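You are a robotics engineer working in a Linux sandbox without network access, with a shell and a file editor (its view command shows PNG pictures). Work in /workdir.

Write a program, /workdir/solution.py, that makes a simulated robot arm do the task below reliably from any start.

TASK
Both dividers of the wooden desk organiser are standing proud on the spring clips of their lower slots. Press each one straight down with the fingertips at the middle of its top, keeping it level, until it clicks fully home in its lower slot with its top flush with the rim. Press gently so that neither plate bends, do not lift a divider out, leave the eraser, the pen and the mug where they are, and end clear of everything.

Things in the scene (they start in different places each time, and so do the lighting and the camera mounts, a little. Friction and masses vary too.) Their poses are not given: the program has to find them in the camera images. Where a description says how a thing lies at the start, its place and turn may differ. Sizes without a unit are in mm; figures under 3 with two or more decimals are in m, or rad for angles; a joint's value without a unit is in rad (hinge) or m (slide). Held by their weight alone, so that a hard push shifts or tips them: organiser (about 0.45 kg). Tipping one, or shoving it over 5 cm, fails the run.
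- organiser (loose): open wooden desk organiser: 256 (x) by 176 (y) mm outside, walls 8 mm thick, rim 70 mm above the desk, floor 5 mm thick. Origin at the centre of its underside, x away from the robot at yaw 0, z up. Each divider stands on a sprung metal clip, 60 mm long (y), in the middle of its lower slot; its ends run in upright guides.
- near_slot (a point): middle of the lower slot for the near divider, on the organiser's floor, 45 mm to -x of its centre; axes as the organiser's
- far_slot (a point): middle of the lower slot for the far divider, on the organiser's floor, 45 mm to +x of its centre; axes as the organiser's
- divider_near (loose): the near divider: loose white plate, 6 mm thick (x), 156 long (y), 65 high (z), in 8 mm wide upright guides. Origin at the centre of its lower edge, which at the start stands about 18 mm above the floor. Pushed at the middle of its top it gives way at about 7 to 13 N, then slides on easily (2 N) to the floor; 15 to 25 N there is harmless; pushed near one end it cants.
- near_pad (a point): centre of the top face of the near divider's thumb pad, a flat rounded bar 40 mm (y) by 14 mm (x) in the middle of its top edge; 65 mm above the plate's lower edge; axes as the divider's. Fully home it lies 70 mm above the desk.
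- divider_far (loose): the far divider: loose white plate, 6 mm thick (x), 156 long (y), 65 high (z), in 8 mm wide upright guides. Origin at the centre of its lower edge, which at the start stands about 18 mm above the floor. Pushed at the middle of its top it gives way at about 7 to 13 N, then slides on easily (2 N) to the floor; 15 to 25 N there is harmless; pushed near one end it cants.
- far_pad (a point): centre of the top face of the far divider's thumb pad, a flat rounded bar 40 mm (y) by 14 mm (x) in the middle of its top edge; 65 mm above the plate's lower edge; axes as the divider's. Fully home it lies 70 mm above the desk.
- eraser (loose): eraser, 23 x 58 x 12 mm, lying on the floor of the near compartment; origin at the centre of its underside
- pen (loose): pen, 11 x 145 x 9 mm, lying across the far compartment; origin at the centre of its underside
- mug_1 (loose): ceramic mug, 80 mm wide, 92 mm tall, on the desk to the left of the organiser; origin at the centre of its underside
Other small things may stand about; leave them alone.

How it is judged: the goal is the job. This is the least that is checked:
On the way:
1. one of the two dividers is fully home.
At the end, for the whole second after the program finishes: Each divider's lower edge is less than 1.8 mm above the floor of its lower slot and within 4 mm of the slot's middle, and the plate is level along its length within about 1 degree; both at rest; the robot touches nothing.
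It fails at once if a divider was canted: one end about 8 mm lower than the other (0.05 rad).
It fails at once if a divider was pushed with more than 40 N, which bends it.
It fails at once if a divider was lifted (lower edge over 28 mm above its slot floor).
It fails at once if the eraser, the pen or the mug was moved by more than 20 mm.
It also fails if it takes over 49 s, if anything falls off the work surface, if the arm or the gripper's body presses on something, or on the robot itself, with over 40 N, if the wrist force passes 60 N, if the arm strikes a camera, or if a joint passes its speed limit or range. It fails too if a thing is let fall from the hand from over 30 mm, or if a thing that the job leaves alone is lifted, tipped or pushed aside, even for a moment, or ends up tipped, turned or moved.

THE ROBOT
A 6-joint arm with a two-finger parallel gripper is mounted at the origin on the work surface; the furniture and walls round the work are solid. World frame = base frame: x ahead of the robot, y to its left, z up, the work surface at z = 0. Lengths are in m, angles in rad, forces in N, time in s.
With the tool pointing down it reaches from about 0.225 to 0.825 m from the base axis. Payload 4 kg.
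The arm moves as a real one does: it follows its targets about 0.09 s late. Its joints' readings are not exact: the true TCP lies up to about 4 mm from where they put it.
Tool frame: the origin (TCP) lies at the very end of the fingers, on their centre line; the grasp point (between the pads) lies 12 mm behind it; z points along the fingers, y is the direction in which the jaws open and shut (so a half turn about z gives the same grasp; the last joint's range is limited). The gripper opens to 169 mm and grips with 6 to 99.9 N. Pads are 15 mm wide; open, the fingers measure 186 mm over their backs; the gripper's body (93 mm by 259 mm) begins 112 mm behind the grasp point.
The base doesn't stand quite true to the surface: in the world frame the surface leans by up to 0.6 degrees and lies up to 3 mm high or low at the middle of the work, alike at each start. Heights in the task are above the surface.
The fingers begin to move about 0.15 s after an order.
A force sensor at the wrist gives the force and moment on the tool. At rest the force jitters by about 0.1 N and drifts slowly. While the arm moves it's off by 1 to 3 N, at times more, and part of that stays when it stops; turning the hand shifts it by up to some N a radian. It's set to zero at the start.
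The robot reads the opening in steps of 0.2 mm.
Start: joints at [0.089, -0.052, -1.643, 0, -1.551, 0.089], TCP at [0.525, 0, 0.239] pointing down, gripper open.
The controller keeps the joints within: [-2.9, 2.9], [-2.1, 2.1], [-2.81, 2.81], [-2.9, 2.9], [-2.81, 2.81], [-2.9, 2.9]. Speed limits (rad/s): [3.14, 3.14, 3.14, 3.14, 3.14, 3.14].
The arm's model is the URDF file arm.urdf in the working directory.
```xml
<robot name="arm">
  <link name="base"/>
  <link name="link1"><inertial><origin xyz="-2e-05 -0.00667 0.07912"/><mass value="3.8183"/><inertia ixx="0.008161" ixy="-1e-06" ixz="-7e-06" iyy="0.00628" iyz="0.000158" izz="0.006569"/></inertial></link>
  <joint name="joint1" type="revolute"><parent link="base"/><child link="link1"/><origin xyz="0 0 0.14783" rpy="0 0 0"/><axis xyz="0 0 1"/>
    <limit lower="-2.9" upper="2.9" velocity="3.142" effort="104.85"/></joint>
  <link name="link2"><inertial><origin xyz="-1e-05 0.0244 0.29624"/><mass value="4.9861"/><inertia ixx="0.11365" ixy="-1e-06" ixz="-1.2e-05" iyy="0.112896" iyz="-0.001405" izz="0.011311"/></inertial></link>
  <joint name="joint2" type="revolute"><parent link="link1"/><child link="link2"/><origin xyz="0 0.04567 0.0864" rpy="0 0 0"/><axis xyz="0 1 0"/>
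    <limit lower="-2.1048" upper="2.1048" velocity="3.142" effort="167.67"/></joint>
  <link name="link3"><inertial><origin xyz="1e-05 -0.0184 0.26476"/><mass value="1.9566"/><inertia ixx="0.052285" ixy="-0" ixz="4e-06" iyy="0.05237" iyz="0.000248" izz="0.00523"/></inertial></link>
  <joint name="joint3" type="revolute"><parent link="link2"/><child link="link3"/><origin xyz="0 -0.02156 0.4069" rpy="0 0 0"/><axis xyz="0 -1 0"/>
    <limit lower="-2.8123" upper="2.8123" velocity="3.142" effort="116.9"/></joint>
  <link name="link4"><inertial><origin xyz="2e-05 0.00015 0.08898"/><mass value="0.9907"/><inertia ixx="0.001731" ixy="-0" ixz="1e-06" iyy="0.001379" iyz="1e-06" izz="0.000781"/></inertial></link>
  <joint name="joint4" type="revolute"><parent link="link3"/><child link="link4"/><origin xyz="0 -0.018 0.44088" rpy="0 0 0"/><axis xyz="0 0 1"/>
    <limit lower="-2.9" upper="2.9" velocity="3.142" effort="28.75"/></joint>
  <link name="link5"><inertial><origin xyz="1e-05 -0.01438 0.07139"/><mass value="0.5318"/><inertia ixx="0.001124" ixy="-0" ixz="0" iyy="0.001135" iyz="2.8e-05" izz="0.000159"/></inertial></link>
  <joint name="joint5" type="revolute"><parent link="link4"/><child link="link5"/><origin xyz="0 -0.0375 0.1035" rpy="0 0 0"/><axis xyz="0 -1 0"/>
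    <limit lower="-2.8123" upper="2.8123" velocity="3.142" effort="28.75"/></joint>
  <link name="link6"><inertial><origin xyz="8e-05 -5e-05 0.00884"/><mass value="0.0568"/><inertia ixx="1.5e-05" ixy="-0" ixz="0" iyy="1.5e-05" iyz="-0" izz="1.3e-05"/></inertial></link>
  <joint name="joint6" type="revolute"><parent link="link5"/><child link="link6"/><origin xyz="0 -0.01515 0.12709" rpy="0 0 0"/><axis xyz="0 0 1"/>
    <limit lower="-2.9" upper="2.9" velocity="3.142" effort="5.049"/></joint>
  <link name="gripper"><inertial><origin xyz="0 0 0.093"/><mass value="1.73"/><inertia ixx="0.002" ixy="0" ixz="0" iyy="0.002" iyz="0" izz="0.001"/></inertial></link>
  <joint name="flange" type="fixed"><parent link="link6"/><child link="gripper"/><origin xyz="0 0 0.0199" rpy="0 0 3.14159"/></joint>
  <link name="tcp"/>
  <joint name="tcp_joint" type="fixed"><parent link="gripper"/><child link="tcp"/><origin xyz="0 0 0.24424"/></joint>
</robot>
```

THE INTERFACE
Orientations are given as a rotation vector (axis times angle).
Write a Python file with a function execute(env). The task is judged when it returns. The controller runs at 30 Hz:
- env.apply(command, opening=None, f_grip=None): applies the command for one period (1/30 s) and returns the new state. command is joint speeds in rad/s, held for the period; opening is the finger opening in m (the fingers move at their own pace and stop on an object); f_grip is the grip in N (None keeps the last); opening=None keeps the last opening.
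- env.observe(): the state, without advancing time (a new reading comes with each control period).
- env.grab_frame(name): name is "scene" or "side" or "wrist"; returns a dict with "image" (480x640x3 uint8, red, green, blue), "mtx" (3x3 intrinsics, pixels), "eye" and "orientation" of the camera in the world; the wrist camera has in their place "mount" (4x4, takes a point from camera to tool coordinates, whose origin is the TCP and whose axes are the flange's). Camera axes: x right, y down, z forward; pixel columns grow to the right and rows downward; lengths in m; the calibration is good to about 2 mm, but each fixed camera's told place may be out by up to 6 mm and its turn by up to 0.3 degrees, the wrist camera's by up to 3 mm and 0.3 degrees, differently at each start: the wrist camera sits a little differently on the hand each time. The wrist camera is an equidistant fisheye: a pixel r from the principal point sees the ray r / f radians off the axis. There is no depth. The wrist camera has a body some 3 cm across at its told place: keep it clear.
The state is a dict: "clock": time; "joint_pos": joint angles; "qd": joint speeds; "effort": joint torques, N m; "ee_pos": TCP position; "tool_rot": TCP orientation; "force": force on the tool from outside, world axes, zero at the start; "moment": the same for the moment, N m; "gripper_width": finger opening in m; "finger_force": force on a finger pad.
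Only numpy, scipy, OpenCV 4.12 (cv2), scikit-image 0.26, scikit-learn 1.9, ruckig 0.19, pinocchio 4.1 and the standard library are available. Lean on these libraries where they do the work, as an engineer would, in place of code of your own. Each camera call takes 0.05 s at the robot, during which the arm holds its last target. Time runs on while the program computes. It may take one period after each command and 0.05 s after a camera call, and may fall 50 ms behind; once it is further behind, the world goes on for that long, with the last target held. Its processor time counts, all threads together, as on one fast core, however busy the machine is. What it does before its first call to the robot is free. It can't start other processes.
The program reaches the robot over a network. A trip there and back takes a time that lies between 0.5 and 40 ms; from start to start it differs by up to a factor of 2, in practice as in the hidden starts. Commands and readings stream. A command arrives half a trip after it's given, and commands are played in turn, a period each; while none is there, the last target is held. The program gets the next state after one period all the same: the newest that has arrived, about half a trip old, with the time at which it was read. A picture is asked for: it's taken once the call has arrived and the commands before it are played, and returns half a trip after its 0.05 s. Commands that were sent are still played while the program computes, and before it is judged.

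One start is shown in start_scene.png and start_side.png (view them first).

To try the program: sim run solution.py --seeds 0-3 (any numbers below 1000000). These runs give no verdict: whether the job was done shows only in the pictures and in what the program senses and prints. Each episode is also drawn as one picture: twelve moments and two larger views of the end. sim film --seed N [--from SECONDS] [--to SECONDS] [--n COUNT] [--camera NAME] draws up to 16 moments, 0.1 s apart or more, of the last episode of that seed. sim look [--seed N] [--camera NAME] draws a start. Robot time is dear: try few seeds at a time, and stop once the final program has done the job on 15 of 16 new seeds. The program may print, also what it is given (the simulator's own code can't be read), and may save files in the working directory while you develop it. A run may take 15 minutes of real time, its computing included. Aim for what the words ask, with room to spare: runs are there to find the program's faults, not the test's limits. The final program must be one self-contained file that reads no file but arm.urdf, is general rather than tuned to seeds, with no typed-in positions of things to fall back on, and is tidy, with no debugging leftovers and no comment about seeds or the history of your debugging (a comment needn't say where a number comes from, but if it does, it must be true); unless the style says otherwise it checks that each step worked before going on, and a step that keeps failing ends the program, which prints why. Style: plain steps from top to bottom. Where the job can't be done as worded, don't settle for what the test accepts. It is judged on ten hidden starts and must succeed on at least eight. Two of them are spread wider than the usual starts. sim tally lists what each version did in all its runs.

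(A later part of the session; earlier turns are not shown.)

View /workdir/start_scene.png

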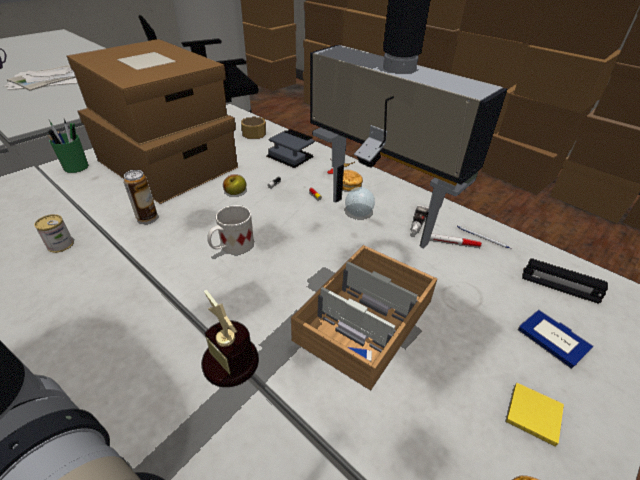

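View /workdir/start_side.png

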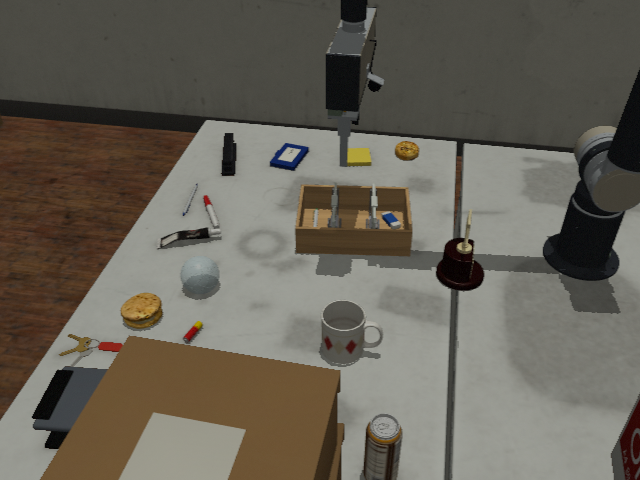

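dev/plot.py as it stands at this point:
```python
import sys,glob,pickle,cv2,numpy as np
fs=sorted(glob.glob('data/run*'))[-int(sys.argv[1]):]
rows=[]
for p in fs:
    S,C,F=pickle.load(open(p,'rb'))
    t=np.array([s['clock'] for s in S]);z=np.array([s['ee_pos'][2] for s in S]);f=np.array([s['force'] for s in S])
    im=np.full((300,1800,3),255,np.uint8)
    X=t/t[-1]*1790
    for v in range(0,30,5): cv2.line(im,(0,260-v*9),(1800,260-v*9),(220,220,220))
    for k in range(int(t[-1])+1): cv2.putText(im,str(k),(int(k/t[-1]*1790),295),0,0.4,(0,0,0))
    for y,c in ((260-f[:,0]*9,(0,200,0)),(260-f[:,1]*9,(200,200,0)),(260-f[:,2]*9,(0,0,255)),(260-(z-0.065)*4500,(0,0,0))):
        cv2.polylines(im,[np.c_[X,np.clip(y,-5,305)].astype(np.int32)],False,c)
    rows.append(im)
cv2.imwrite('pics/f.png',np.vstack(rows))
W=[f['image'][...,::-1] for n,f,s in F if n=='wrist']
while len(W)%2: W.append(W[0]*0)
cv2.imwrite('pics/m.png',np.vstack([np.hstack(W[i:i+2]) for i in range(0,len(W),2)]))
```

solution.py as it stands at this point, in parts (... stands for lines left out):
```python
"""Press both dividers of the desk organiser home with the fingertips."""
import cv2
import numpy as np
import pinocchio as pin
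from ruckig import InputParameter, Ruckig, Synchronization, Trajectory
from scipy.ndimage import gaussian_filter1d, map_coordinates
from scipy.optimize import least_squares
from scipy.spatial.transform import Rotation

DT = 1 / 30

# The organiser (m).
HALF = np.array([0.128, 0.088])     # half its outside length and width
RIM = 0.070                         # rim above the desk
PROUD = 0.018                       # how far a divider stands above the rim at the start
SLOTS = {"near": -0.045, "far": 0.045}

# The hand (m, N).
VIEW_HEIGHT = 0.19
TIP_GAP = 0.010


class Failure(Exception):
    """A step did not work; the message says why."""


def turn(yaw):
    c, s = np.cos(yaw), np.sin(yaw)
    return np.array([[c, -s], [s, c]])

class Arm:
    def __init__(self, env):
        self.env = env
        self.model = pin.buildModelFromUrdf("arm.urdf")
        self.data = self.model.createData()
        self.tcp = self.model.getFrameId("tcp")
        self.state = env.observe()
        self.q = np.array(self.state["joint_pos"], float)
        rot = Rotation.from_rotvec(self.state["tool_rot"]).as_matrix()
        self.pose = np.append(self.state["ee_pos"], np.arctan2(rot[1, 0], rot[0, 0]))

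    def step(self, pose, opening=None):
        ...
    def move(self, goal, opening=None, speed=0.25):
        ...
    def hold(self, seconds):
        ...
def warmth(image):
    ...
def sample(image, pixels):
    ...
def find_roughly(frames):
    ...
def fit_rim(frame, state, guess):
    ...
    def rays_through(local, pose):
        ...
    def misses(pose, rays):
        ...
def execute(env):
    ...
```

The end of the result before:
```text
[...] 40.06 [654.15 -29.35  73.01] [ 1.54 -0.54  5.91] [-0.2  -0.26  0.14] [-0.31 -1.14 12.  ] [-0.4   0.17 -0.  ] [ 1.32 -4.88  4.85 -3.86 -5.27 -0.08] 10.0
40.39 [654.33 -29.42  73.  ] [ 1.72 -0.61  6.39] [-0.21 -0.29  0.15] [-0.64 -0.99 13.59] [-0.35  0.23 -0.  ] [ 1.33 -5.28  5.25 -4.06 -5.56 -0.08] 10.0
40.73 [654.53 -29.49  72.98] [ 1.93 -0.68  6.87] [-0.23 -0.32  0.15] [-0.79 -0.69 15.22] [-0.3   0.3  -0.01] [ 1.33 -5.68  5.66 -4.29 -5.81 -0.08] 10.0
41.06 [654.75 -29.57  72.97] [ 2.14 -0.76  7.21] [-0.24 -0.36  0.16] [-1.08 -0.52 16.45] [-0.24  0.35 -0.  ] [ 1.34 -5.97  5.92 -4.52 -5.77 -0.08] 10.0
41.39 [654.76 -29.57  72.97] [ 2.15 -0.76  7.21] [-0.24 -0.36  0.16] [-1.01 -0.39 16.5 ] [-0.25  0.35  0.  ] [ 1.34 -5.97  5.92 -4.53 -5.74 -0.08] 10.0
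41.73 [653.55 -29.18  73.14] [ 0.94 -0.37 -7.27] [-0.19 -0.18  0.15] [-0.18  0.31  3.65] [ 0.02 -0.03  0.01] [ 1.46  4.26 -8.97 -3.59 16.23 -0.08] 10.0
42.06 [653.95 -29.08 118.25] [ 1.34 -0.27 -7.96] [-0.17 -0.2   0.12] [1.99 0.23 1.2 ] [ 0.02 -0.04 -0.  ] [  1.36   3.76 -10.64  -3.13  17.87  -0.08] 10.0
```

```bash
cd /workdir; cat > solution.py <<'E'
"""Press both dividers of the desk organiser home with the fingertips.

The fixed cameras find the organiser, the wrist camera measures its rim from above, and each
divider is pressed at its thumb pad under the watch of the force sensor.
Poses are (x, y, z, yaw); the hand always points straight down. Units are m, rad, N and s.
"""
import cv2
import numpy as np
import pinocchio as pin
from ruckig import InputParameter, Ruckig, Synchronization, Trajectory
from scipy.ndimage import gaussian_filter1d, map_coordinates
from scipy.optimize import least_squares
from scipy.spatial.transform import Rotation

DT = 1 / 30
TRIES = 3

# The organiser.
HALF_SIZE = np.array([0.128, 0.088])    # half its outside length and width
RIM_HEIGHT = 0.070
PROUD = 0.018                           # a divider's top above the rim, before it is pressed
SLOTS = {"near": -0.045, "far": 0.045}  # along its length, from its centre

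# The hand.
TRAVEL_HEIGHT = 0.235                   # of the fingertips, while looking and turning
HOVER = 0.020                           # fingertips above a proud divider, between presses
TIP_GAP = 0.010                         # two tips, a little apart on the pad, keep the plate level
TOUCH_FORCE = 3.0
PRESS_FORCES = (16.0, 19.0, 22.0)       # one for each try: above the clip's hold, yet harmless
FREE_SPEED = 0.010
LOADED_SPEED = 0.004
HOME_TOLERANCE = 0.0015


class Failure(Exception):
    """A step did not work; the message says why."""


def turn(yaw):
    """Rotation matrix in the plane."""
    return np.array([[np.cos(yaw), -np.sin(yaw)], [np.sin(yaw), np.cos(yaw)]])


class Arm:
    """Moves the fingertips along straight lines by streaming joint speeds."""

    def __init__(self, env):
        self.env = env
        self.model = pin.buildModelFromUrdf("arm.urdf")
        self.data = self.model.createData()
        self.tcp = self.model.getFrameId("tcp")
        # Let the arm settle under control, and the fingers close, before reading its place.
        for _ in range(15):
            self.state = env.apply(np.zeros(6), TIP_GAP)
        self.joints = np.array(self.state["joint_pos"])
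        axes = Rotation.from_rotvec(self.state["tool_rot"]).as_matrix()
        self.pose = np.append(self.state["ee_pos"], np.arctan2(axes[1, 0], axes[0, 0]))

    def step(self, pose):
        """Command a nearby pose for one period."""
        goal = pin.SE3(Rotation.from_euler("xz", [np.pi, pose[3]]).as_matrix(), np.array(pose[:3]))
        joints = self.joints.copy()
        for _ in range(3):
            jacobian = pin.computeFrameJacobian(self.model, self.data, joints, self.tcp)
            pin.framesForwardKinematics(self.model, self.data, joints)
            error = pin.log6(self.data.oMf[self.tcp].actInv(goal)).vector
            joints += np.linalg.solve(jacobian, error)
        speeds = (joints - self.joints) / DT
        if np.abs(speeds).max() > 2.8 or np.abs(joints).max() > 2.8:
            raise Failure(f"the arm cannot reach {np.round(pose, 3)}")
        self.state = self.env.apply(speeds)
        self.joints, self.pose = joints, np.array(pose)

    def move(self, goal):
        """Move smoothly to a pose."""
        plan, path = InputParameter(4), Trajectory(4)
        plan.current_position, plan.target_position = list(self.pose), list(goal)
        plan.max_velocity = [0.25] * 3 + [1.6]
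        plan.max_acceleration = [0.6] * 3 + [4.0]
        plan.max_jerk = [3.0] * 3 + [20.0]
        plan.synchronization = Synchronization.Phase
        Ruckig(4).calculate(plan, path)
        for t in np.arange(DT, path.duration + DT, DT):
            self.step(path.at_time(min(t, path.duration))[0])

    def move_to_height(self, z):
        self.move([*self.pose[:2], z, self.pose[3]])

    def settle(self):
        """Come to rest, check that the hand has arrived, and return the force reading at rest."""
        forces = []
        for _ in range(15):
            self.step(self.pose)
            forces.append(self.state["force"])
        off = np.linalg.norm(self.state["ee_pos"] - self.pose[:3])
        if off > 0.003:
            raise Failure(f"the hand stopped {off * 1000:.1f} mm from its target")
        return np.mean(forces[-6:], axis=0)

    def push_down(self, force, zero, lowest):
        """Go straight down until the given force is met; return the fingertips' height then."""
        loaded = met = 0
        while met < 2:
            height = self.state["ee_pos"][2]
            if height < lowest:
                raise Failure(f"the fingertips met nothing down to a height of {lowest:.3f} m")
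            self.step(self.pose - [0, 0, (LOADED_SPEED if loaded else FREE_SPEED) * DT, 0])
            load = self.state["force"] - zero
            if np.linalg.norm(load[:2]) > 8.0:
                raise Failure("the fingertips are being pushed sideways")
            loaded = load[2] > TOUCH_FORCE / 2
            met = met + 1 if load[2] > force else 0
        return self.state["ee_pos"][2]


def warmth(image):
    """Red against blue: high on wood and low on the desk, in light and shadow alike."""
    rgb = cv2.GaussianBlur(image.astype(np.float32), (0, 0), 0.8) + 4
    return (rgb[..., 0] - rgb[..., 2]) / (rgb[..., 0] + rgb[..., 2])


def sample(image, pixels):
    """Image values at (column, row) positions; NaN outside the image."""
    return map_coordinates(image, [pixels[..., 1], pixels[..., 0]], order=1, cval=np.nan)


def find_organiser(env):
    """Rough pose of the rim: the rectangle of its size that is wood to both fixed cameras."""
    cell = 0.005
    xs, ys = np.arange(0.10, 0.95, cell), np.arange(-0.55, 0.55, cell)
    grid = np.stack(np.meshgrid(xs, ys, [RIM_HEIGHT], indexing="ij"), -1)[:, :, 0]
    wood = np.ones(grid.shape[:2], np.float32)
    for name in ("scene", "side"):
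        frame = env.grab_frame(name)
        axes = Rotation.from_rotvec(frame["orientation"]).as_matrix()
        pixels = (grid - frame["eye"]) @ axes @ np.transpose(frame["mtx"])
        seen = sample(warmth(frame["image"]), pixels[..., :2] / pixels[..., 2:])
        desk = np.nanpercentile(seen, 30)
        warm = np.nan_to_num(np.clip((seen - desk - 0.08) / 0.10, 0, 1))
        filled = cv2.morphologyEx(warm, cv2.MORPH_CLOSE, np.ones((15, 15), np.uint8))
        wood = np.minimum(wood, filled)

    span = np.arange(-40, 41) * cell
    offsets = np.stack(np.meshgrid(span, span, indexing="ij"), -1)
    best_score, best_pose = -np.inf, None
    for yaw in np.radians(np.arange(-90, 90, 3)):
        beyond = np.max(np.abs(offsets @ turn(yaw)) - HALF_SIZE, axis=-1)
        inside, around = beyond <= 0, (beyond > 0) & (beyond < 0.03)
        template = inside / inside.sum() - around / around.sum()
        score = cv2.filter2D(wood, -1, template, borderType=cv2.BORDER_REPLICATE)
        i, j = np.unravel_index(score.argmax(), score.shape)
        if score[i, j] > best_score:
            best_score, best_pose = score[i, j], np.array([xs[i], ys[j], RIM_HEIGHT, yaw])
    if best_score < 0.35:
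        raise Failure(f"the fixed cameras do not show the organiser (match {best_score:.2f})")
    return best_pose


def fit_rim(frame, state, pose):
    """Refine the rim's pose by fitting its outline to the wood's edge in a wrist picture."""
    tool = Rotation.from_rotvec(state["tool_rot"]).as_matrix()
    mount, mtx = np.array(frame["mount"]), np.array(frame["mtx"])
    axes, eye = tool @ mount[:3, :3], state["ee_pos"] + tool @ mount[:3, 3]
    warm = warmth(frame["image"])

    # Points along the four sides of the outline, with their outward normals.
    along = np.linspace(-0.9, 0.9, 40)
    normals = np.repeat([[1, 0], [-1, 0], [0, 1], [0, -1]], len(along), axis=0)
    outline = (normals + np.tile(along, 4)[:, None] * normals[:, ::-1]) * HALF_SIZE

    def misses(rim, rays):
        """How far outside the outline each ray meets the rim's plane."""
        hits = eye[:2] + rays[:, :2] * (rim[2] - eye[2]) / rays[:, 2:]
        return np.sum(((hits - rim[:2]) @ turn(rim[3]) - outline) * normals, axis=1)

    spacing = 0.0002
    for reach in (0.030, 0.010, 0.004):
        # Look across the outline, through the fisheye, for the steepest fall in warmth.
        across = outline[:, None] + np.arange(-reach, reach, spacing)[:, None] * normals[:, None]
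        rays = np.insert(across @ turn(pose[3]).T + pose[:2], 2, pose[2], axis=-1) - eye
        local = rays @ axes
        radial = np.linalg.norm(local[..., :2], axis=-1, keepdims=True)
        angles = np.arctan2(radial, local[..., 2:]) * local[..., :2] / radial
        profiles = sample(warm, mtx[:2, 2] + mtx[0, 0] * angles)
        fall = np.nan_to_num(-gaussian_filter1d(profiles, 3, order=1) / spacing)
        edges = rays[np.arange(len(outline)), fall.argmax(axis=1)]
        clear = fall.max(axis=1) > 25
        if clear.mean() < 0.5:
            raise Failure("the wrist camera does not show the organiser's rim")
        pose = least_squares(lambda rim: misses(rim, edges)[clear], pose,
                             loss="cauchy", f_scale=reach / 10).x

    support = (clear & (np.abs(misses(pose, edges)) < 0.0015)).reshape(4, -1).mean(axis=1)
    if support.min() < 0.4 or abs(pose[2] - RIM_HEIGHT) > 0.015:
        raise Failure("the outline in the wrist picture does not fit the organiser's rim")
    return pose


def measure_organiser(env, arm, rough):
    """Exact pose of the rim, from two views half a turn apart: the mount's error cancels."""
    camera_offset = np.array(env.grab_frame("wrist")["mount"])[:2, 3] * [1, -1]
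    bearing = np.arctan2(rough[1], rough[0])
    middle = np.clip(rough[3], bearing - 0.8, bearing + 0.8)    # keeps the last joint in range
    views = []
    for yaw in (middle - np.pi / 2, middle + np.pi / 2):
        arm.move([*(rough[:2] - turn(yaw) @ camera_offset), TRAVEL_HEIGHT, yaw])
        arm.settle()
        views.append(fit_rim(env.grab_frame("wrist"), arm.state, rough))
    apart = views[0] - views[1]
    if np.linalg.norm(apart[:2]) > 0.018 or abs(apart[3]) > 0.04:
        raise Failure("the two wrist views disagree on where the organiser is")
    return np.mean(views, axis=0)


def press_divider(arm, rim, name):
    """Press one divider down at its pad, and feel that it has gone home and stays there."""
    pad = rim[:2] + turn(rim[3]) @ [SLOTS[name], 0]
    proud_top = rim[2] + PROUD

    # Bring the fingertips over the pad, side by side along it.
    arm.move([*pad, arm.pose[2], rim[3]])
    arm.move_to_height(proud_top + 0.012)
    zero = arm.settle()
    if abs(arm.state["gripper_width"] - TIP_GAP) > 0.003:
        raise Failure("the fingers have not closed")

    # Feel for its top.
    top = arm.push_down(TOUCH_FORCE, zero, lowest=proud_top - 0.012)

    # Press it through the clip to the floor, let go, and feel how far it has sunk.
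    lowest = top - PROUD - 0.006
    for force in PRESS_FORCES:
        stop = arm.push_down(force, zero, lowest)
        arm.move_to_height(stop + 0.004)
        zero = arm.settle()
        sunk = top - arm.push_down(TOUCH_FORCE, zero, lowest)
        if sunk > PROUD - HOME_TOLERANCE:
            print(f"The {name} divider is home: it sank {sunk * 1000:.1f} mm under {force:.0f} N.")
            arm.move_to_height(proud_top + HOVER)
            return
    raise Failure(f"the {name} divider sank only {sunk * 1000:.1f} mm under {force:.0f} N")


def with_retries(step, *args):
    """Run a step, again if it fails; the last failure is passed on."""
    for _ in range(TRIES - 1):
        try:
            return step(*args)
        except Failure as why:
            print(f"Trying again: {why}.")
    return step(*args)


def execute(env):
    arm = Arm(env)
    try:
        # 1. Find the organiser with the fixed cameras.
        rough = with_retries(find_organiser, env)

        # 2. Measure it from above with the wrist camera.
        rim = with_retries(measure_organiser, env, arm, rough)

        # 3. Press the dividers home, one after the other.
        press_divider(arm, rim, "near")
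        press_divider(arm, rim, "far")
    except Failure as why:
        print(f"Stopped: {why}.")

    # 4. Lift the hand clear, whatever the outcome.
    arm.move_to_height(TRAVEL_HEIGHT)
E
cat > dev/probe.py <<'E'

# ---- development: print internals, then feel the rim and the plates' ends ----
_fit, _find, _press, _push = fit_rim, find_organiser, press_divider, Arm.push_down
PROBE = False
def fit_rim(*a):
    p=_fit(*a); print('view',p); return p
def find_organiser(*a):
    p=_find(*a); print('rough',p); return p
def push_down(self,force,zero,lowest):
    z=_push(self,force,zero,lowest)
    if force>10: self.env.grab_frame('wrist') if PROBE else None
    print(f'   {force:.0f} N at z={z*1e3:.2f} xyerr',(self.state['ee_pos']-self.pose[:3])[:2]*1e3); return z
Arm.push_down=push_down
def press_divider(arm,rim,name):
    _press(arm,rim,name)
    if name=='far' and PROBE:
        out=[]
        for lx,ly in ((0.045,0.055),(0.0,0.084),(-0.045,0.055),(-0.045,-0.055),(0.0,-0.084),(0.045,-0.055)):
            xy=rim[:2]+turn(rim[3])@[lx,ly]
            arm.move([*xy,rim[2]+0.009,rim[3]]); z=arm.settle()
            out.append(_push(arm,TOUCH_FORCE,z,rim[2]-0.008)*1e3); arm.move_to_height(rim[2]+0.009)
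        print('far+ rim+ near+ near- rim- far-',np.round(out,2))
E
(cat solution.py; sed 's/PROBE = False/PROBE = True/' dev/probe.py; cat dev/wrap.py) > dev/try.py; sim run dev/try.py --seeds 1-3; python dev/plot.py 3
```

View /workdir/pics/f.png

View /workdir/pics/m.png

```text
seed 1: ran (29.47 s, 0.48 s of it while the program computed)
  peaks (forces smoothed over 0.04 s; joint_speed as a share of its limit): {'wrist_N': 18.88, 'joint_speed': 0.57}
  printed:
    rough [0.475  0.2    0.07   0.3142]
    view [0.4774 0.2009 0.0692 0.3132]
    view [0.4718 0.1969 0.0686 0.3125]
       3 N at z=88.55 xyerr [1.5829 0.0714]
       16 N at z=70.85 xyerr [2.3989 0.3664]
       3 N at z=70.97 xyerr [1.721  0.1946]
    The near divider is home: it sank 17.6 mm under 16 N.
       3 N at z=89.18 xyerr [ 1.4616 -0.1995]
       16 N at z=71.41 xyerr [2.2888 0.4436]
       3 N at z=71.53 xyerr [1.6557 0.3111]
    The far divider is home: it sank 17.7 mm under 16 N.
    Stopped: the hand stopped 3.2 mm from its target.
seed 2: ran (5.73 s, 0.31 s of it while the program computed)
  peaks (forces smoothed over 0.04 s; joint_speed as a share of its limit): {'wrist_N': 1.49, 'joint_speed': 0.54}
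  printed:
    rough [ 0.625   0.015   0.07   -0.2618]
    Trying again: the hand stopped 3.2 mm from its target.
    Trying again: the hand stopped 3.2 mm from its target.
    Stopped: the hand stopped 3.2 mm from its target.
seed 3: ran (5.47 s, 0.25 s of it while the program computed)
  peaks (forces smoothed over 0.04 s; joint_speed as a share of its limit): {'wrist_N': 1.28, 'joint_speed': 0.55}
  printed:
    rough [0.575  0.     0.07   0.0524]
    Trying again: the hand stopped 3.0 mm from its target.
    Trying again: the hand stopped 3.1 mm from its target.
    Stopped: the hand stopped 3.1 mm from its target.
seed 1 drawn, picture: /workdir/pics/film_6_1.png
seed 2 drawn, picture: /workdir/pics/film_6_2.png
seed 3 drawn, picture: /workdir/pics/film_6_3.png
3 run
```

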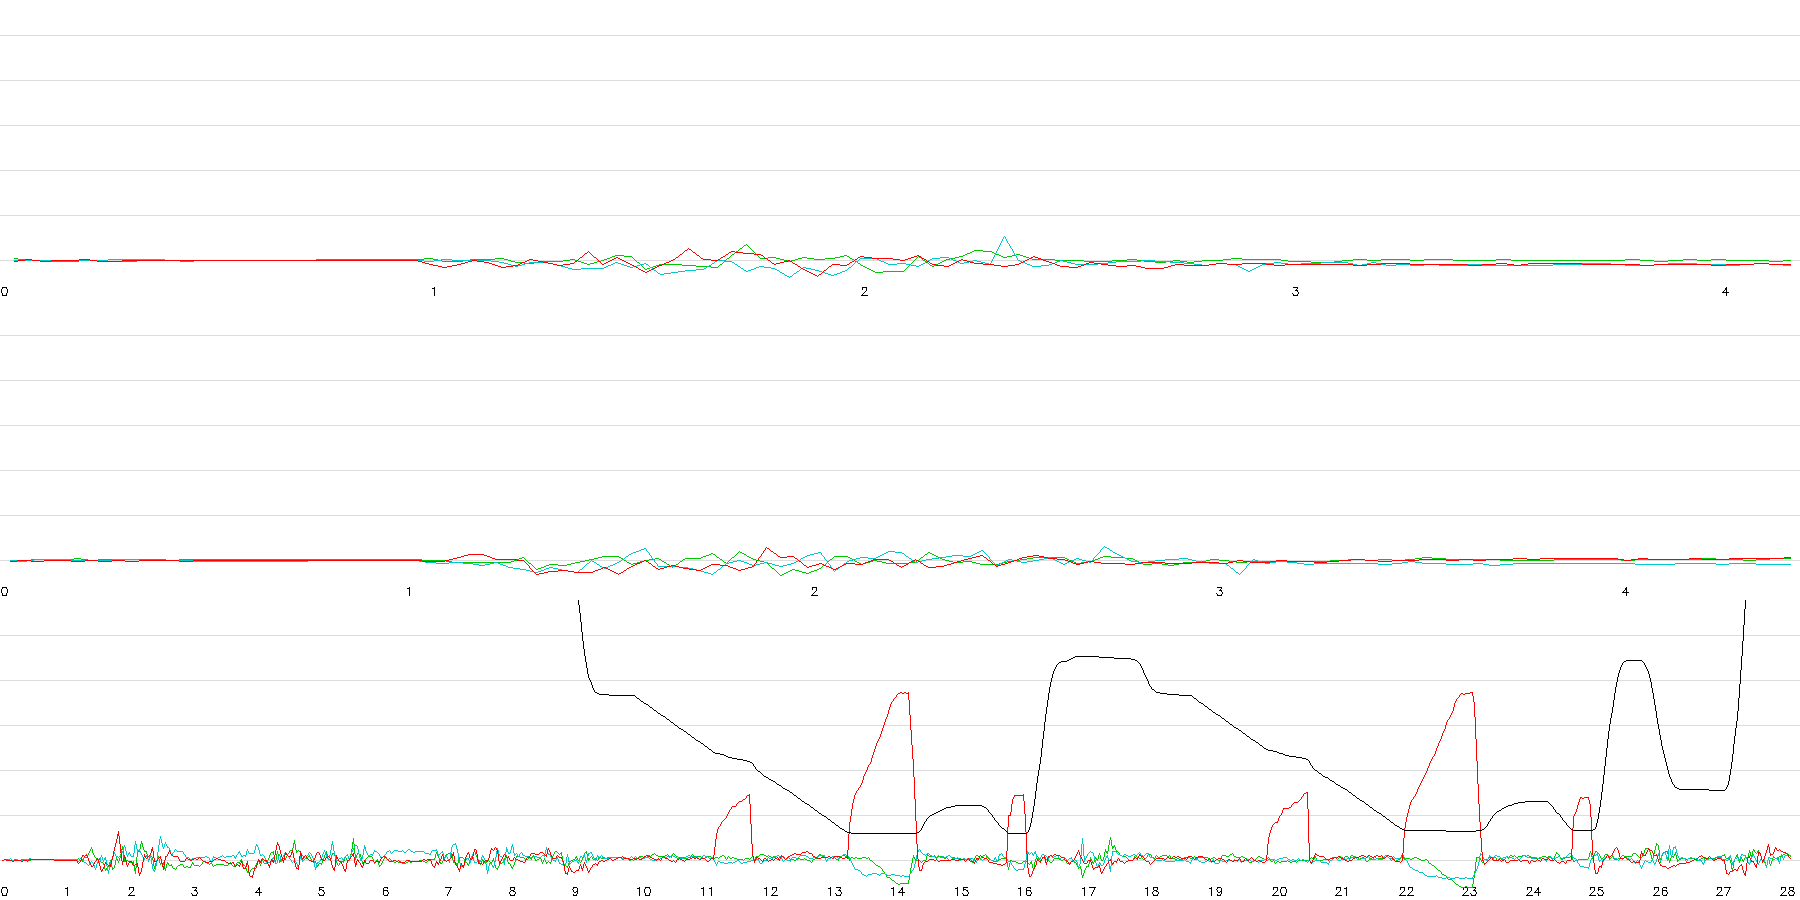

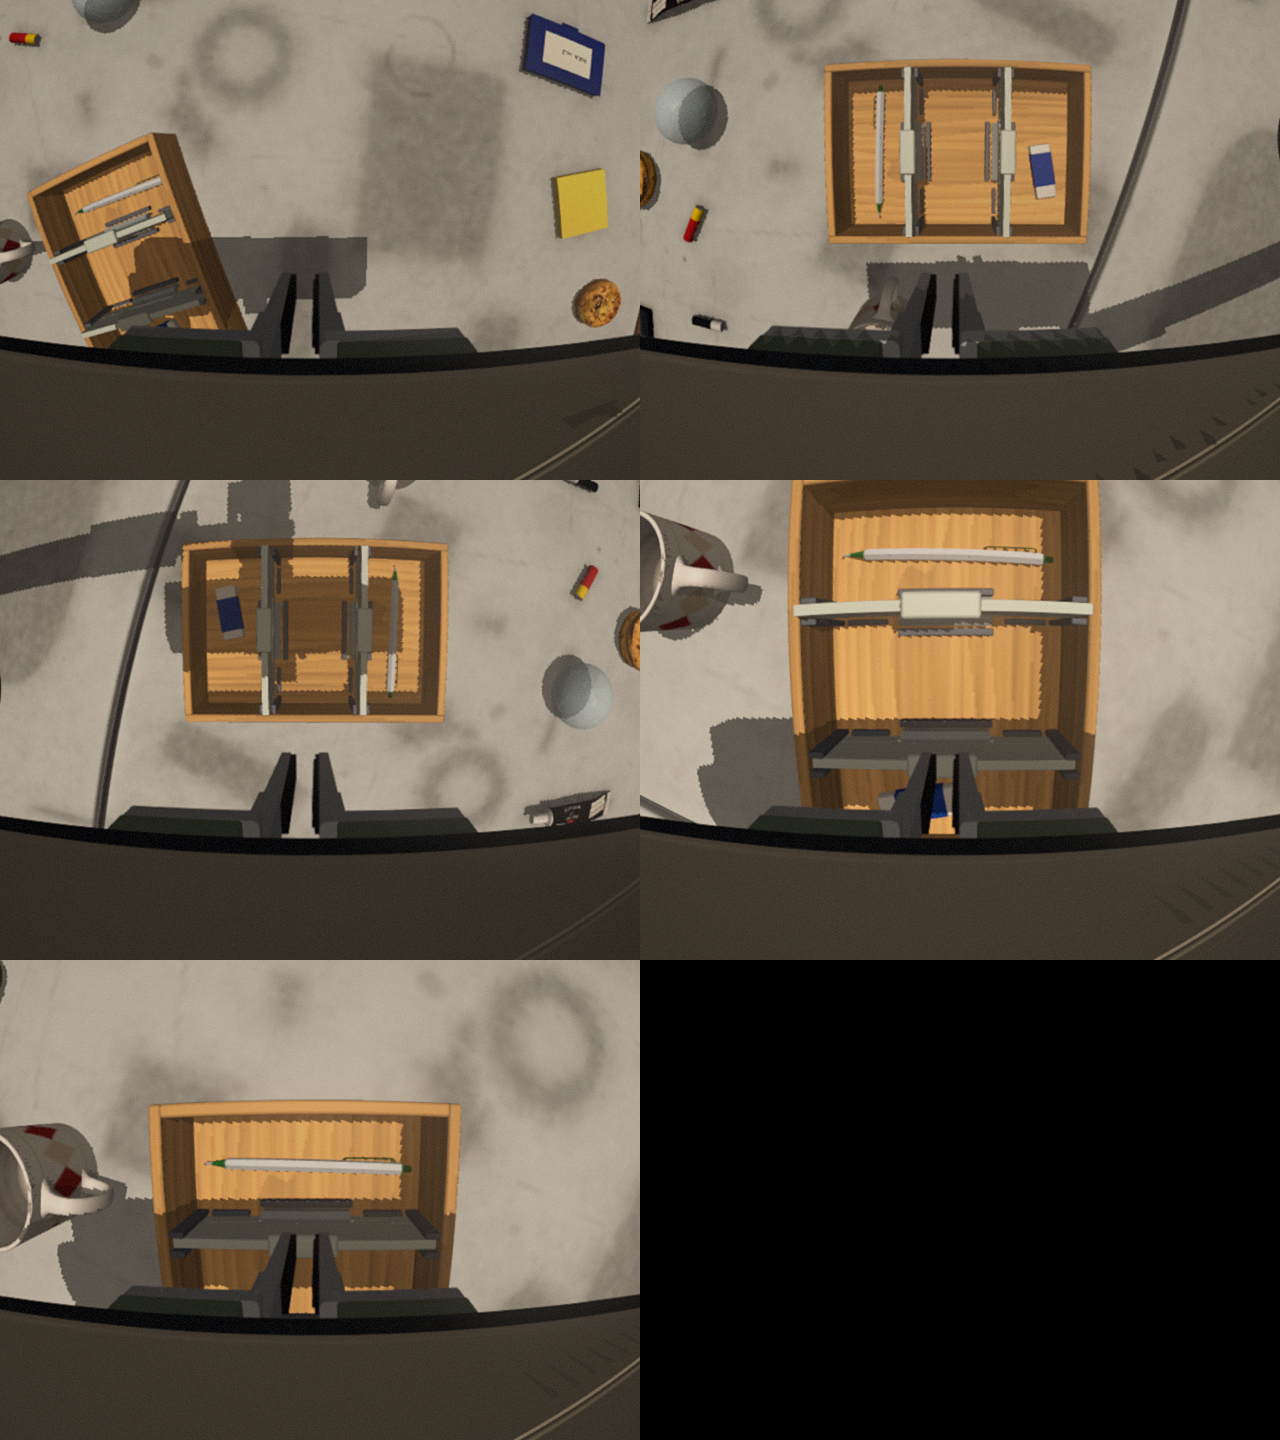

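```bash
cd /workdir; cat > dev/t5.py <<'E'
import sys,glob,pickle,numpy as np
np.set_printoptions(precision=2,suppress=True,linewidth=170)
for p in sorted(glob.glob('data/run*'))[-3:][1:]:
    S,C,F=pickle.load(open(p,'rb'))
    Q=S[14]['joint_pos']+np.cumsum(C,0)/30
    print(p)
    for k in list(range(0,30,2))+list(range(30,len(S),1)):
        if k<30 or (np.abs(C[k-8:k+1]).max()<1e-6 and k%3==0): print(k,f"{S[k]['clock']:.2f}",(S[k]['joint_pos']-Q[k])*1e3,Q[k],S[k]['gripper_width'])
E
python dev/t5.py
```

```text
data/run_1799216595548737873.pkl
0 0.03 [ 0.    0.   -0.01  0.    0.    0.02] [ 0.09 -0.05 -1.65  0.   -1.55  0.09] 0.169168
2 0.09 [ 0.    0.   -0.    0.   -0.    0.03] [ 0.09 -0.05 -1.65  0.   -1.55  0.09] 0.169168
4 0.16 [-0.   -0.    0.    0.   -0.    0.04] [ 0.09 -0.05 -1.65  0.   -1.55  0.09] 0.169168
6 0.23 [ 0.   -0.    0.    0.   -0.    0.02] [ 0.09 -0.05 -1.65  0.   -1.55  0.09] 0.160448
8 0.29 [ 0.   -0.    0.    0.    0.    0.02] [ 0.09 -0.05 -1.65  0.   -1.55  0.09] 0.145624
10 0.36 [-0.   -0.    0.   -0.   -0.    0.01] [ 0.09 -0.05 -1.65  0.   -1.55  0.09] 0.129274
12 0.42 [ 0.   -0.    0.    0.    0.    0.01] [ 0.09 -0.05 -1.65  0.   -1.55  0.09] 0.112488
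14 0.49 [0. 0. 0. 0. 0. 0.] [ 0.09 -0.05 -1.65  0.   -1.55  0.09] 0.09570200000000001
16 1.06 [-2.71  2.95  3.18  3.5  -3.15 -3.54] [ 0.09 -0.05 -1.65 -0.   -1.55  0.09] 0.010028
18 1.12 [-1.75  0.53  1.43  1.21 -2.5  -8.5 ] [ 0.09 -0.05 -1.65 -0.   -1.55  0.1 ] 0.010028
20 1.19 [ -1.99  -3.09  -1.6   -0.49  -2.15 -23.57] [ 0.09 -0.05 -1.64 -0.   -1.55  0.12] 0.010028
22 1.26 [ -3.47  -8.89  -7.15  -1.58  -2.34 -47.95] [ 0.09 -0.04 -1.64 -0.   -1.55  0.16] 0.010028
24 1.32 [ -5.16 -14.67 -12.73  -1.79  -5.53 -74.95] [ 0.1  -0.03 -1.63 -0.   -1.55  0.22] 0.010028
26 1.39 [  -6.94  -19.8   -17.54   -1.79   -5.64 -103.11] [ 0.1  -0.02 -1.62 -0.   -1.55  0.29] 0.010028
28 1.46 [  -8.62  -24.54  -22.14   -1.79   -5.72 -130.41] [ 0.11 -0.01 -1.6  -0.   -1.54  0.39] 0.010028
78 3.12 [ 0.55 -2.79  1.6  -3.6  -1.32  1.3 ] [ 0.2   0.27 -1.3   0.   -1.57  2.03] 0.010028
81 3.23 [ 0.49 -2.64  1.85 -3.6  -1.45  0.87] [ 0.2   0.27 -1.3   0.   -1.57  2.03] 0.010028
84 3.38 [ 0.37 -2.51  2.03 -3.59 -1.58  0.47] [ 0.2   0.27 -1.3   0.   -1.57  2.03] 0.010028
87 3.48 [ 0.33 -2.48  2.08 -3.59 -1.62  0.32] [ 0.2   0.27 -1.3   0.   -1.57  2.03] 0.010028
90 3.58 [ 0.31 -2.47  2.11 -3.6  -1.65  0.23] [ 0.2   0.27 -1.3   0.   -1.57  2.03] 0.010028
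93 3.68 [ 0.3  -2.47  2.12 -3.6  -1.66  0.17] [ 0.2   0.27 -1.3   0.   -1.57  2.03] 0.010028
96 3.78 [ 0.31 -2.47  2.12 -3.6  -1.67  0.13] [ 0.2   0.27 -1.3   0.   -1.57  2.03] 0.010028
99 3.95 [ 0.31 -2.47  2.13 -3.6  -1.67  0.09] [ 0.2   0.27 -1.3   0.   -1.57  2.03] 0.010028
102 4.05 [ 0.31 -2.47  2.13 -3.6  -1.67  0.08] [ 0.2   0.27 -1.3   0.   -1.57  2.03] 0.010028
105 4.15 [ 0.3  -2.47  2.13 -3.6  -1.68  0.07] [ 0.2   0.27 -1.3   0.   -1.57  2.03] 0.010028
108 4.25 [ 0.31 -2.47  2.13 -3.6  -1.68  0.06] [ 0.2   0.27 -1.3   0.   -1.57  2.03] 0.010028
111 4.35 [ 0.31 -2.47  2.13 -3.6  -1.68  0.06] [ 0.2   0.27 -1.3   0.   -1.57  2.03] 0.010028
data/run_1799216629097992483.pkl
0 0.03 [-0.    0.   -0.01  0.    0.    0.03] [ 0.09 -0.05 -1.65  0.   -1.55  0.09] 0.169168
2 0.10 [-0.    0.   -0.01  0.    0.    0.04] [ 0.09 -0.05 -1.65  0.   -1.55  0.09] 0.169168
4 0.17 [-0.    0.   -0.01  0.   -0.    0.03] [ 0.09 -0.05 -1.65  0.   -1.55  0.09] 0.16873200000000002
6 0.23 [ 0.   -0.   -0.    0.   -0.    0.03] [ 0.09 -0.05 -1.65  0.   -1.55  0.09] 0.158922
8 0.30 [ 0.   -0.   -0.    0.    0.    0.02] [ 0.09 -0.05 -1.65  0.   -1.55  0.09] 0.143662
10 0.37 [ 0.   -0.   -0.    0.    0.    0.02] [ 0.09 -0.05 -1.65  0.   -1.55  0.09] 0.127312
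12 0.43 [ 0.   -0.   -0.    0.    0.    0.01] [ 0.09 -0.05 -1.65  0.   -1.55  0.09] 0.11052600000000001
14 0.50 [0. 0. 0. 0. 0. 0.] [ 0.09 -0.05 -1.65  0.   -1.55  0.09] 0.09352200000000001
16 1.23 [-2.81  3.15  3.38  3.29 -3.1  -3.2 ] [ 0.09 -0.05 -1.65 -0.   -1.55  0.09] 0.010028
18 1.30 [-3.18  2.23  3.16  0.93 -2.25 -7.46] [ 0.09 -0.05 -1.65 -0.   -1.55  0.1 ] 0.010028
20 1.37 [ -6.57   2.48   4.25  -0.85  -1.74 -20.24] [ 0.1  -0.06 -1.65 -0.   -1.55  0.12] 0.010028
22 1.43 [-12.35   3.57   5.94  -1.94  -1.54 -41.7 ] [ 0.11 -0.06 -1.65 -0.   -1.55  0.15] 0.010028
24 1.50 [-19.25   4.93   7.68  -2.33  -1.38 -64.57] [ 0.12 -0.06 -1.66 -0.   -1.55  0.21] 0.010028
26 1.57 [-26.55   6.24   9.09  -2.41  -1.19 -88.55] [ 0.15 -0.07 -1.66 -0.   -1.55  0.28] 0.010028
28 1.63 [ -33.89    7.1     9.97   -2.41   -0.95 -112.44] [ 0.17 -0.07 -1.67 -0.   -1.55  0.36] 0.010028
75 3.20 [ 1.59 -2.86  1.4  -3.18 -1.58  1.37] [ 0.62 -0.03 -1.63  0.   -1.54  1.88] 0.010028
78 3.30 [ 0.38 -2.66  1.74 -3.32 -1.58  1.04] [ 0.62 -0.03 -1.63  0.   -1.54  1.88] 0.010028
81 3.40 [ 0.09 -2.54  1.92 -3.57 -1.6   0.7 ] [ 0.62 -0.03 -1.63  0.   -1.54  1.88] 0.010028
168 6.37 [ 0.89 -1.96  2.91 -3.67 -2.71 -1.66] [ 0.35 -0.09 -1.69 -0.   -1.55 -1.54] 0.010028
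171 6.47 [ 0.89 -2.29  2.54 -3.67 -2.71 -1.07] [ 0.35 -0.09 -1.69 -0.   -1.55 -1.54] 0.010028
267 9.73 [ 0.67 -2.72  2.31 -3.68 -1.69  0.12] [ 0.5  -0.14 -1.98 -0.   -1.3   0.19] 0.010028
270 9.83 [ 1.04 -2.62  2.31 -3.68 -1.69  0.1 ] [ 0.5  -0.14 -1.98 -0.   -1.3   0.19] 0.010028
420 14.90 [ 1.53 -1.84  1.37 -3.64 -1.37 -0.  ] [ 0.5  -0.12 -2.01 -0.   -1.25  0.19] 0.010028
423 15.00 [ 1.53 -2.17  1.72 -3.64 -1.49 -0.  ] [ 0.5  -0.12 -2.01 -0.   -1.25  0.19] 0.010028
426 15.10 [ 1.53 -2.36  1.91 -3.64 -1.57  0.  ] [ 0.5  -0.12 -2.01 -0.   -1.25  0.19] 0.010028
528 18.50 [ 1.26 -2.45  2.43 -3.2  -2.02  0.01] [ 0.47  0.08 -1.77 -0.   -1.29  0.16] 0.010028
531 18.60 [ 1.26 -2.45  2.29 -3.19 -1.89  0.01] [ 0.47  0.08 -1.77 -0.   -1.29  0.16] 0.010028
684 23.77 [ 1.49 -1.67  1.33 -3.44 -1.33  0.25] [ 0.47  0.1  -1.79 -0.   -1.25  0.16] 0.010028
687 23.87 [ 1.49 -2.08  1.69 -3.44 -1.47  0.25] [ 0.47  0.1  -1.79 -0.   -1.25  0.16] 0.010028
690 23.97 [ 1.49 -2.32  1.89 -3.44 -1.55  0.25] [ 0.47  0.1  -1.79 -0.   -1.25  0.16] 0.010028
774 26.77 [ 0.15 -2.45  2.35 -3.09  0.19 -0.05] [ 0.57  0.12 -1.77 -0.   -1.25  0.26] 0.010028
777 26.87 [-0.01 -2.45  2.15 -3.26 -0.34 -0.03] [ 0.57  0.12 -1.77 -0.   -1.25  0.26] 0.010028
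```

```bash
cd /workdir; python - <<'E'
s=open('solution.py').read()
s=s.replace("""        # Let the arm settle under control, and the fingers close, before reading its place.
        for _ in range(15):
            self.state = env.apply(np.zeros(6), TIP_GAP)
""","""        self.state = env.observe()
""")
s=s.replace("self.env.apply(speeds)","self.env.apply(speeds, TIP_GAP)")
s=s.replace("""        if off > 0.003:
            raise Failure(f"the hand stopped {off * 1000:.1f} mm from its target")
""","""        if off > 0.008:
            raise Failure(f"the hand stopped {off * 1000:.1f} mm from its target")
        # Go on from where the joints read, so that the next step takes up what is left.
        self.joints = np.array(self.state["joint_pos"])
""")
s=s.replace("""            met = met + 1 if load[2] > force else 0
        return self.state["ee_pos"][2]""","""            met = met + 1 if load[2] > force else 0
        return height""")
s=s.replace("arm.move_to_height(stop + 0.004)","arm.move_to_height(stop + 0.005)")
open('solution.py','w').write(s)
E
(cat solution.py; sed 's/PROBE = False/PROBE = True/' dev/probe.py; cat dev/wrap.py) > dev/try.py; sim run dev/try.py --seeds 2-3; python dev/plot.py 2
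```

View /workdir/pics/f.png

View /workdir/pics/m.png

```text
seed 2: ran (33.46 s, 0.37 s of it while the program computed)
  peaks (forces smoothed over 0.04 s; joint_speed as a share of its limit): {'wrist_N': 17.84, 'joint_speed': 0.57}
  printed:
    rough [ 0.625   0.015   0.07   -0.2618]
    view [ 0.6241  0.0006  0.07   -0.2913]
    view [ 0.6241 -0.0033  0.0694 -0.2915]
       3 N at z=90.18 xyerr [ 0.2019 -0.4012]
       16 N at z=72.34 xyerr [ 1.0132 -0.4186]
       3 N at z=72.45 xyerr [0.8483 0.1152]
    The near divider is home: it sank 17.7 mm under 16 N.
       3 N at z=90.91 xyerr [ 0.3468 -0.3131]
       16 N at z=73.04 xyerr [ 1.0436 -0.3576]
       3 N at z=73.20 xyerr [ 0.9047 -0.1602]
    The far divider is home: it sank 17.7 mm under 16 N.
    Stopped: the fingertips met nothing down to a height of 0.062 m.
seed 3: ran (33.32 s, 0.22 s of it while the program computed)
  peaks (forces smoothed over 0.04 s; joint_speed as a share of its limit): {'wrist_N': 17.55, 'joint_speed': 0.58}
  printed:
    rough [0.575  0.     0.07   0.0524]
    view [ 0.5754 -0.0034  0.0713  0.0537]
    view [ 0.5727 -0.0031  0.0708  0.0549]
       3 N at z=89.88 xyerr [ 0.309  -0.2614]
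       16 N at z=72.04 xyerr [ 0.9336 -0.2058]
       3 N at z=72.15 xyerr [-0.0331 -0.0456]
    The near divider is home: it sank 17.7 mm under 16 N.
       3 N at z=90.54 xyerr [ 0.3941 -0.0051]
       16 N at z=72.66 xyerr [1.0702 0.0169]
       3 N at z=72.82 xyerr [0.8144 0.0538]
    The far divider is home: it sank 17.7 mm under 16 N.
    Stopped: the fingertips met nothing down to a height of 0.063 m.
seed 2 drawn, picture: /workdir/pics/film_8_2.png
seed 3 drawn, picture: /workdir/pics/film_8_3.png
2 run
```

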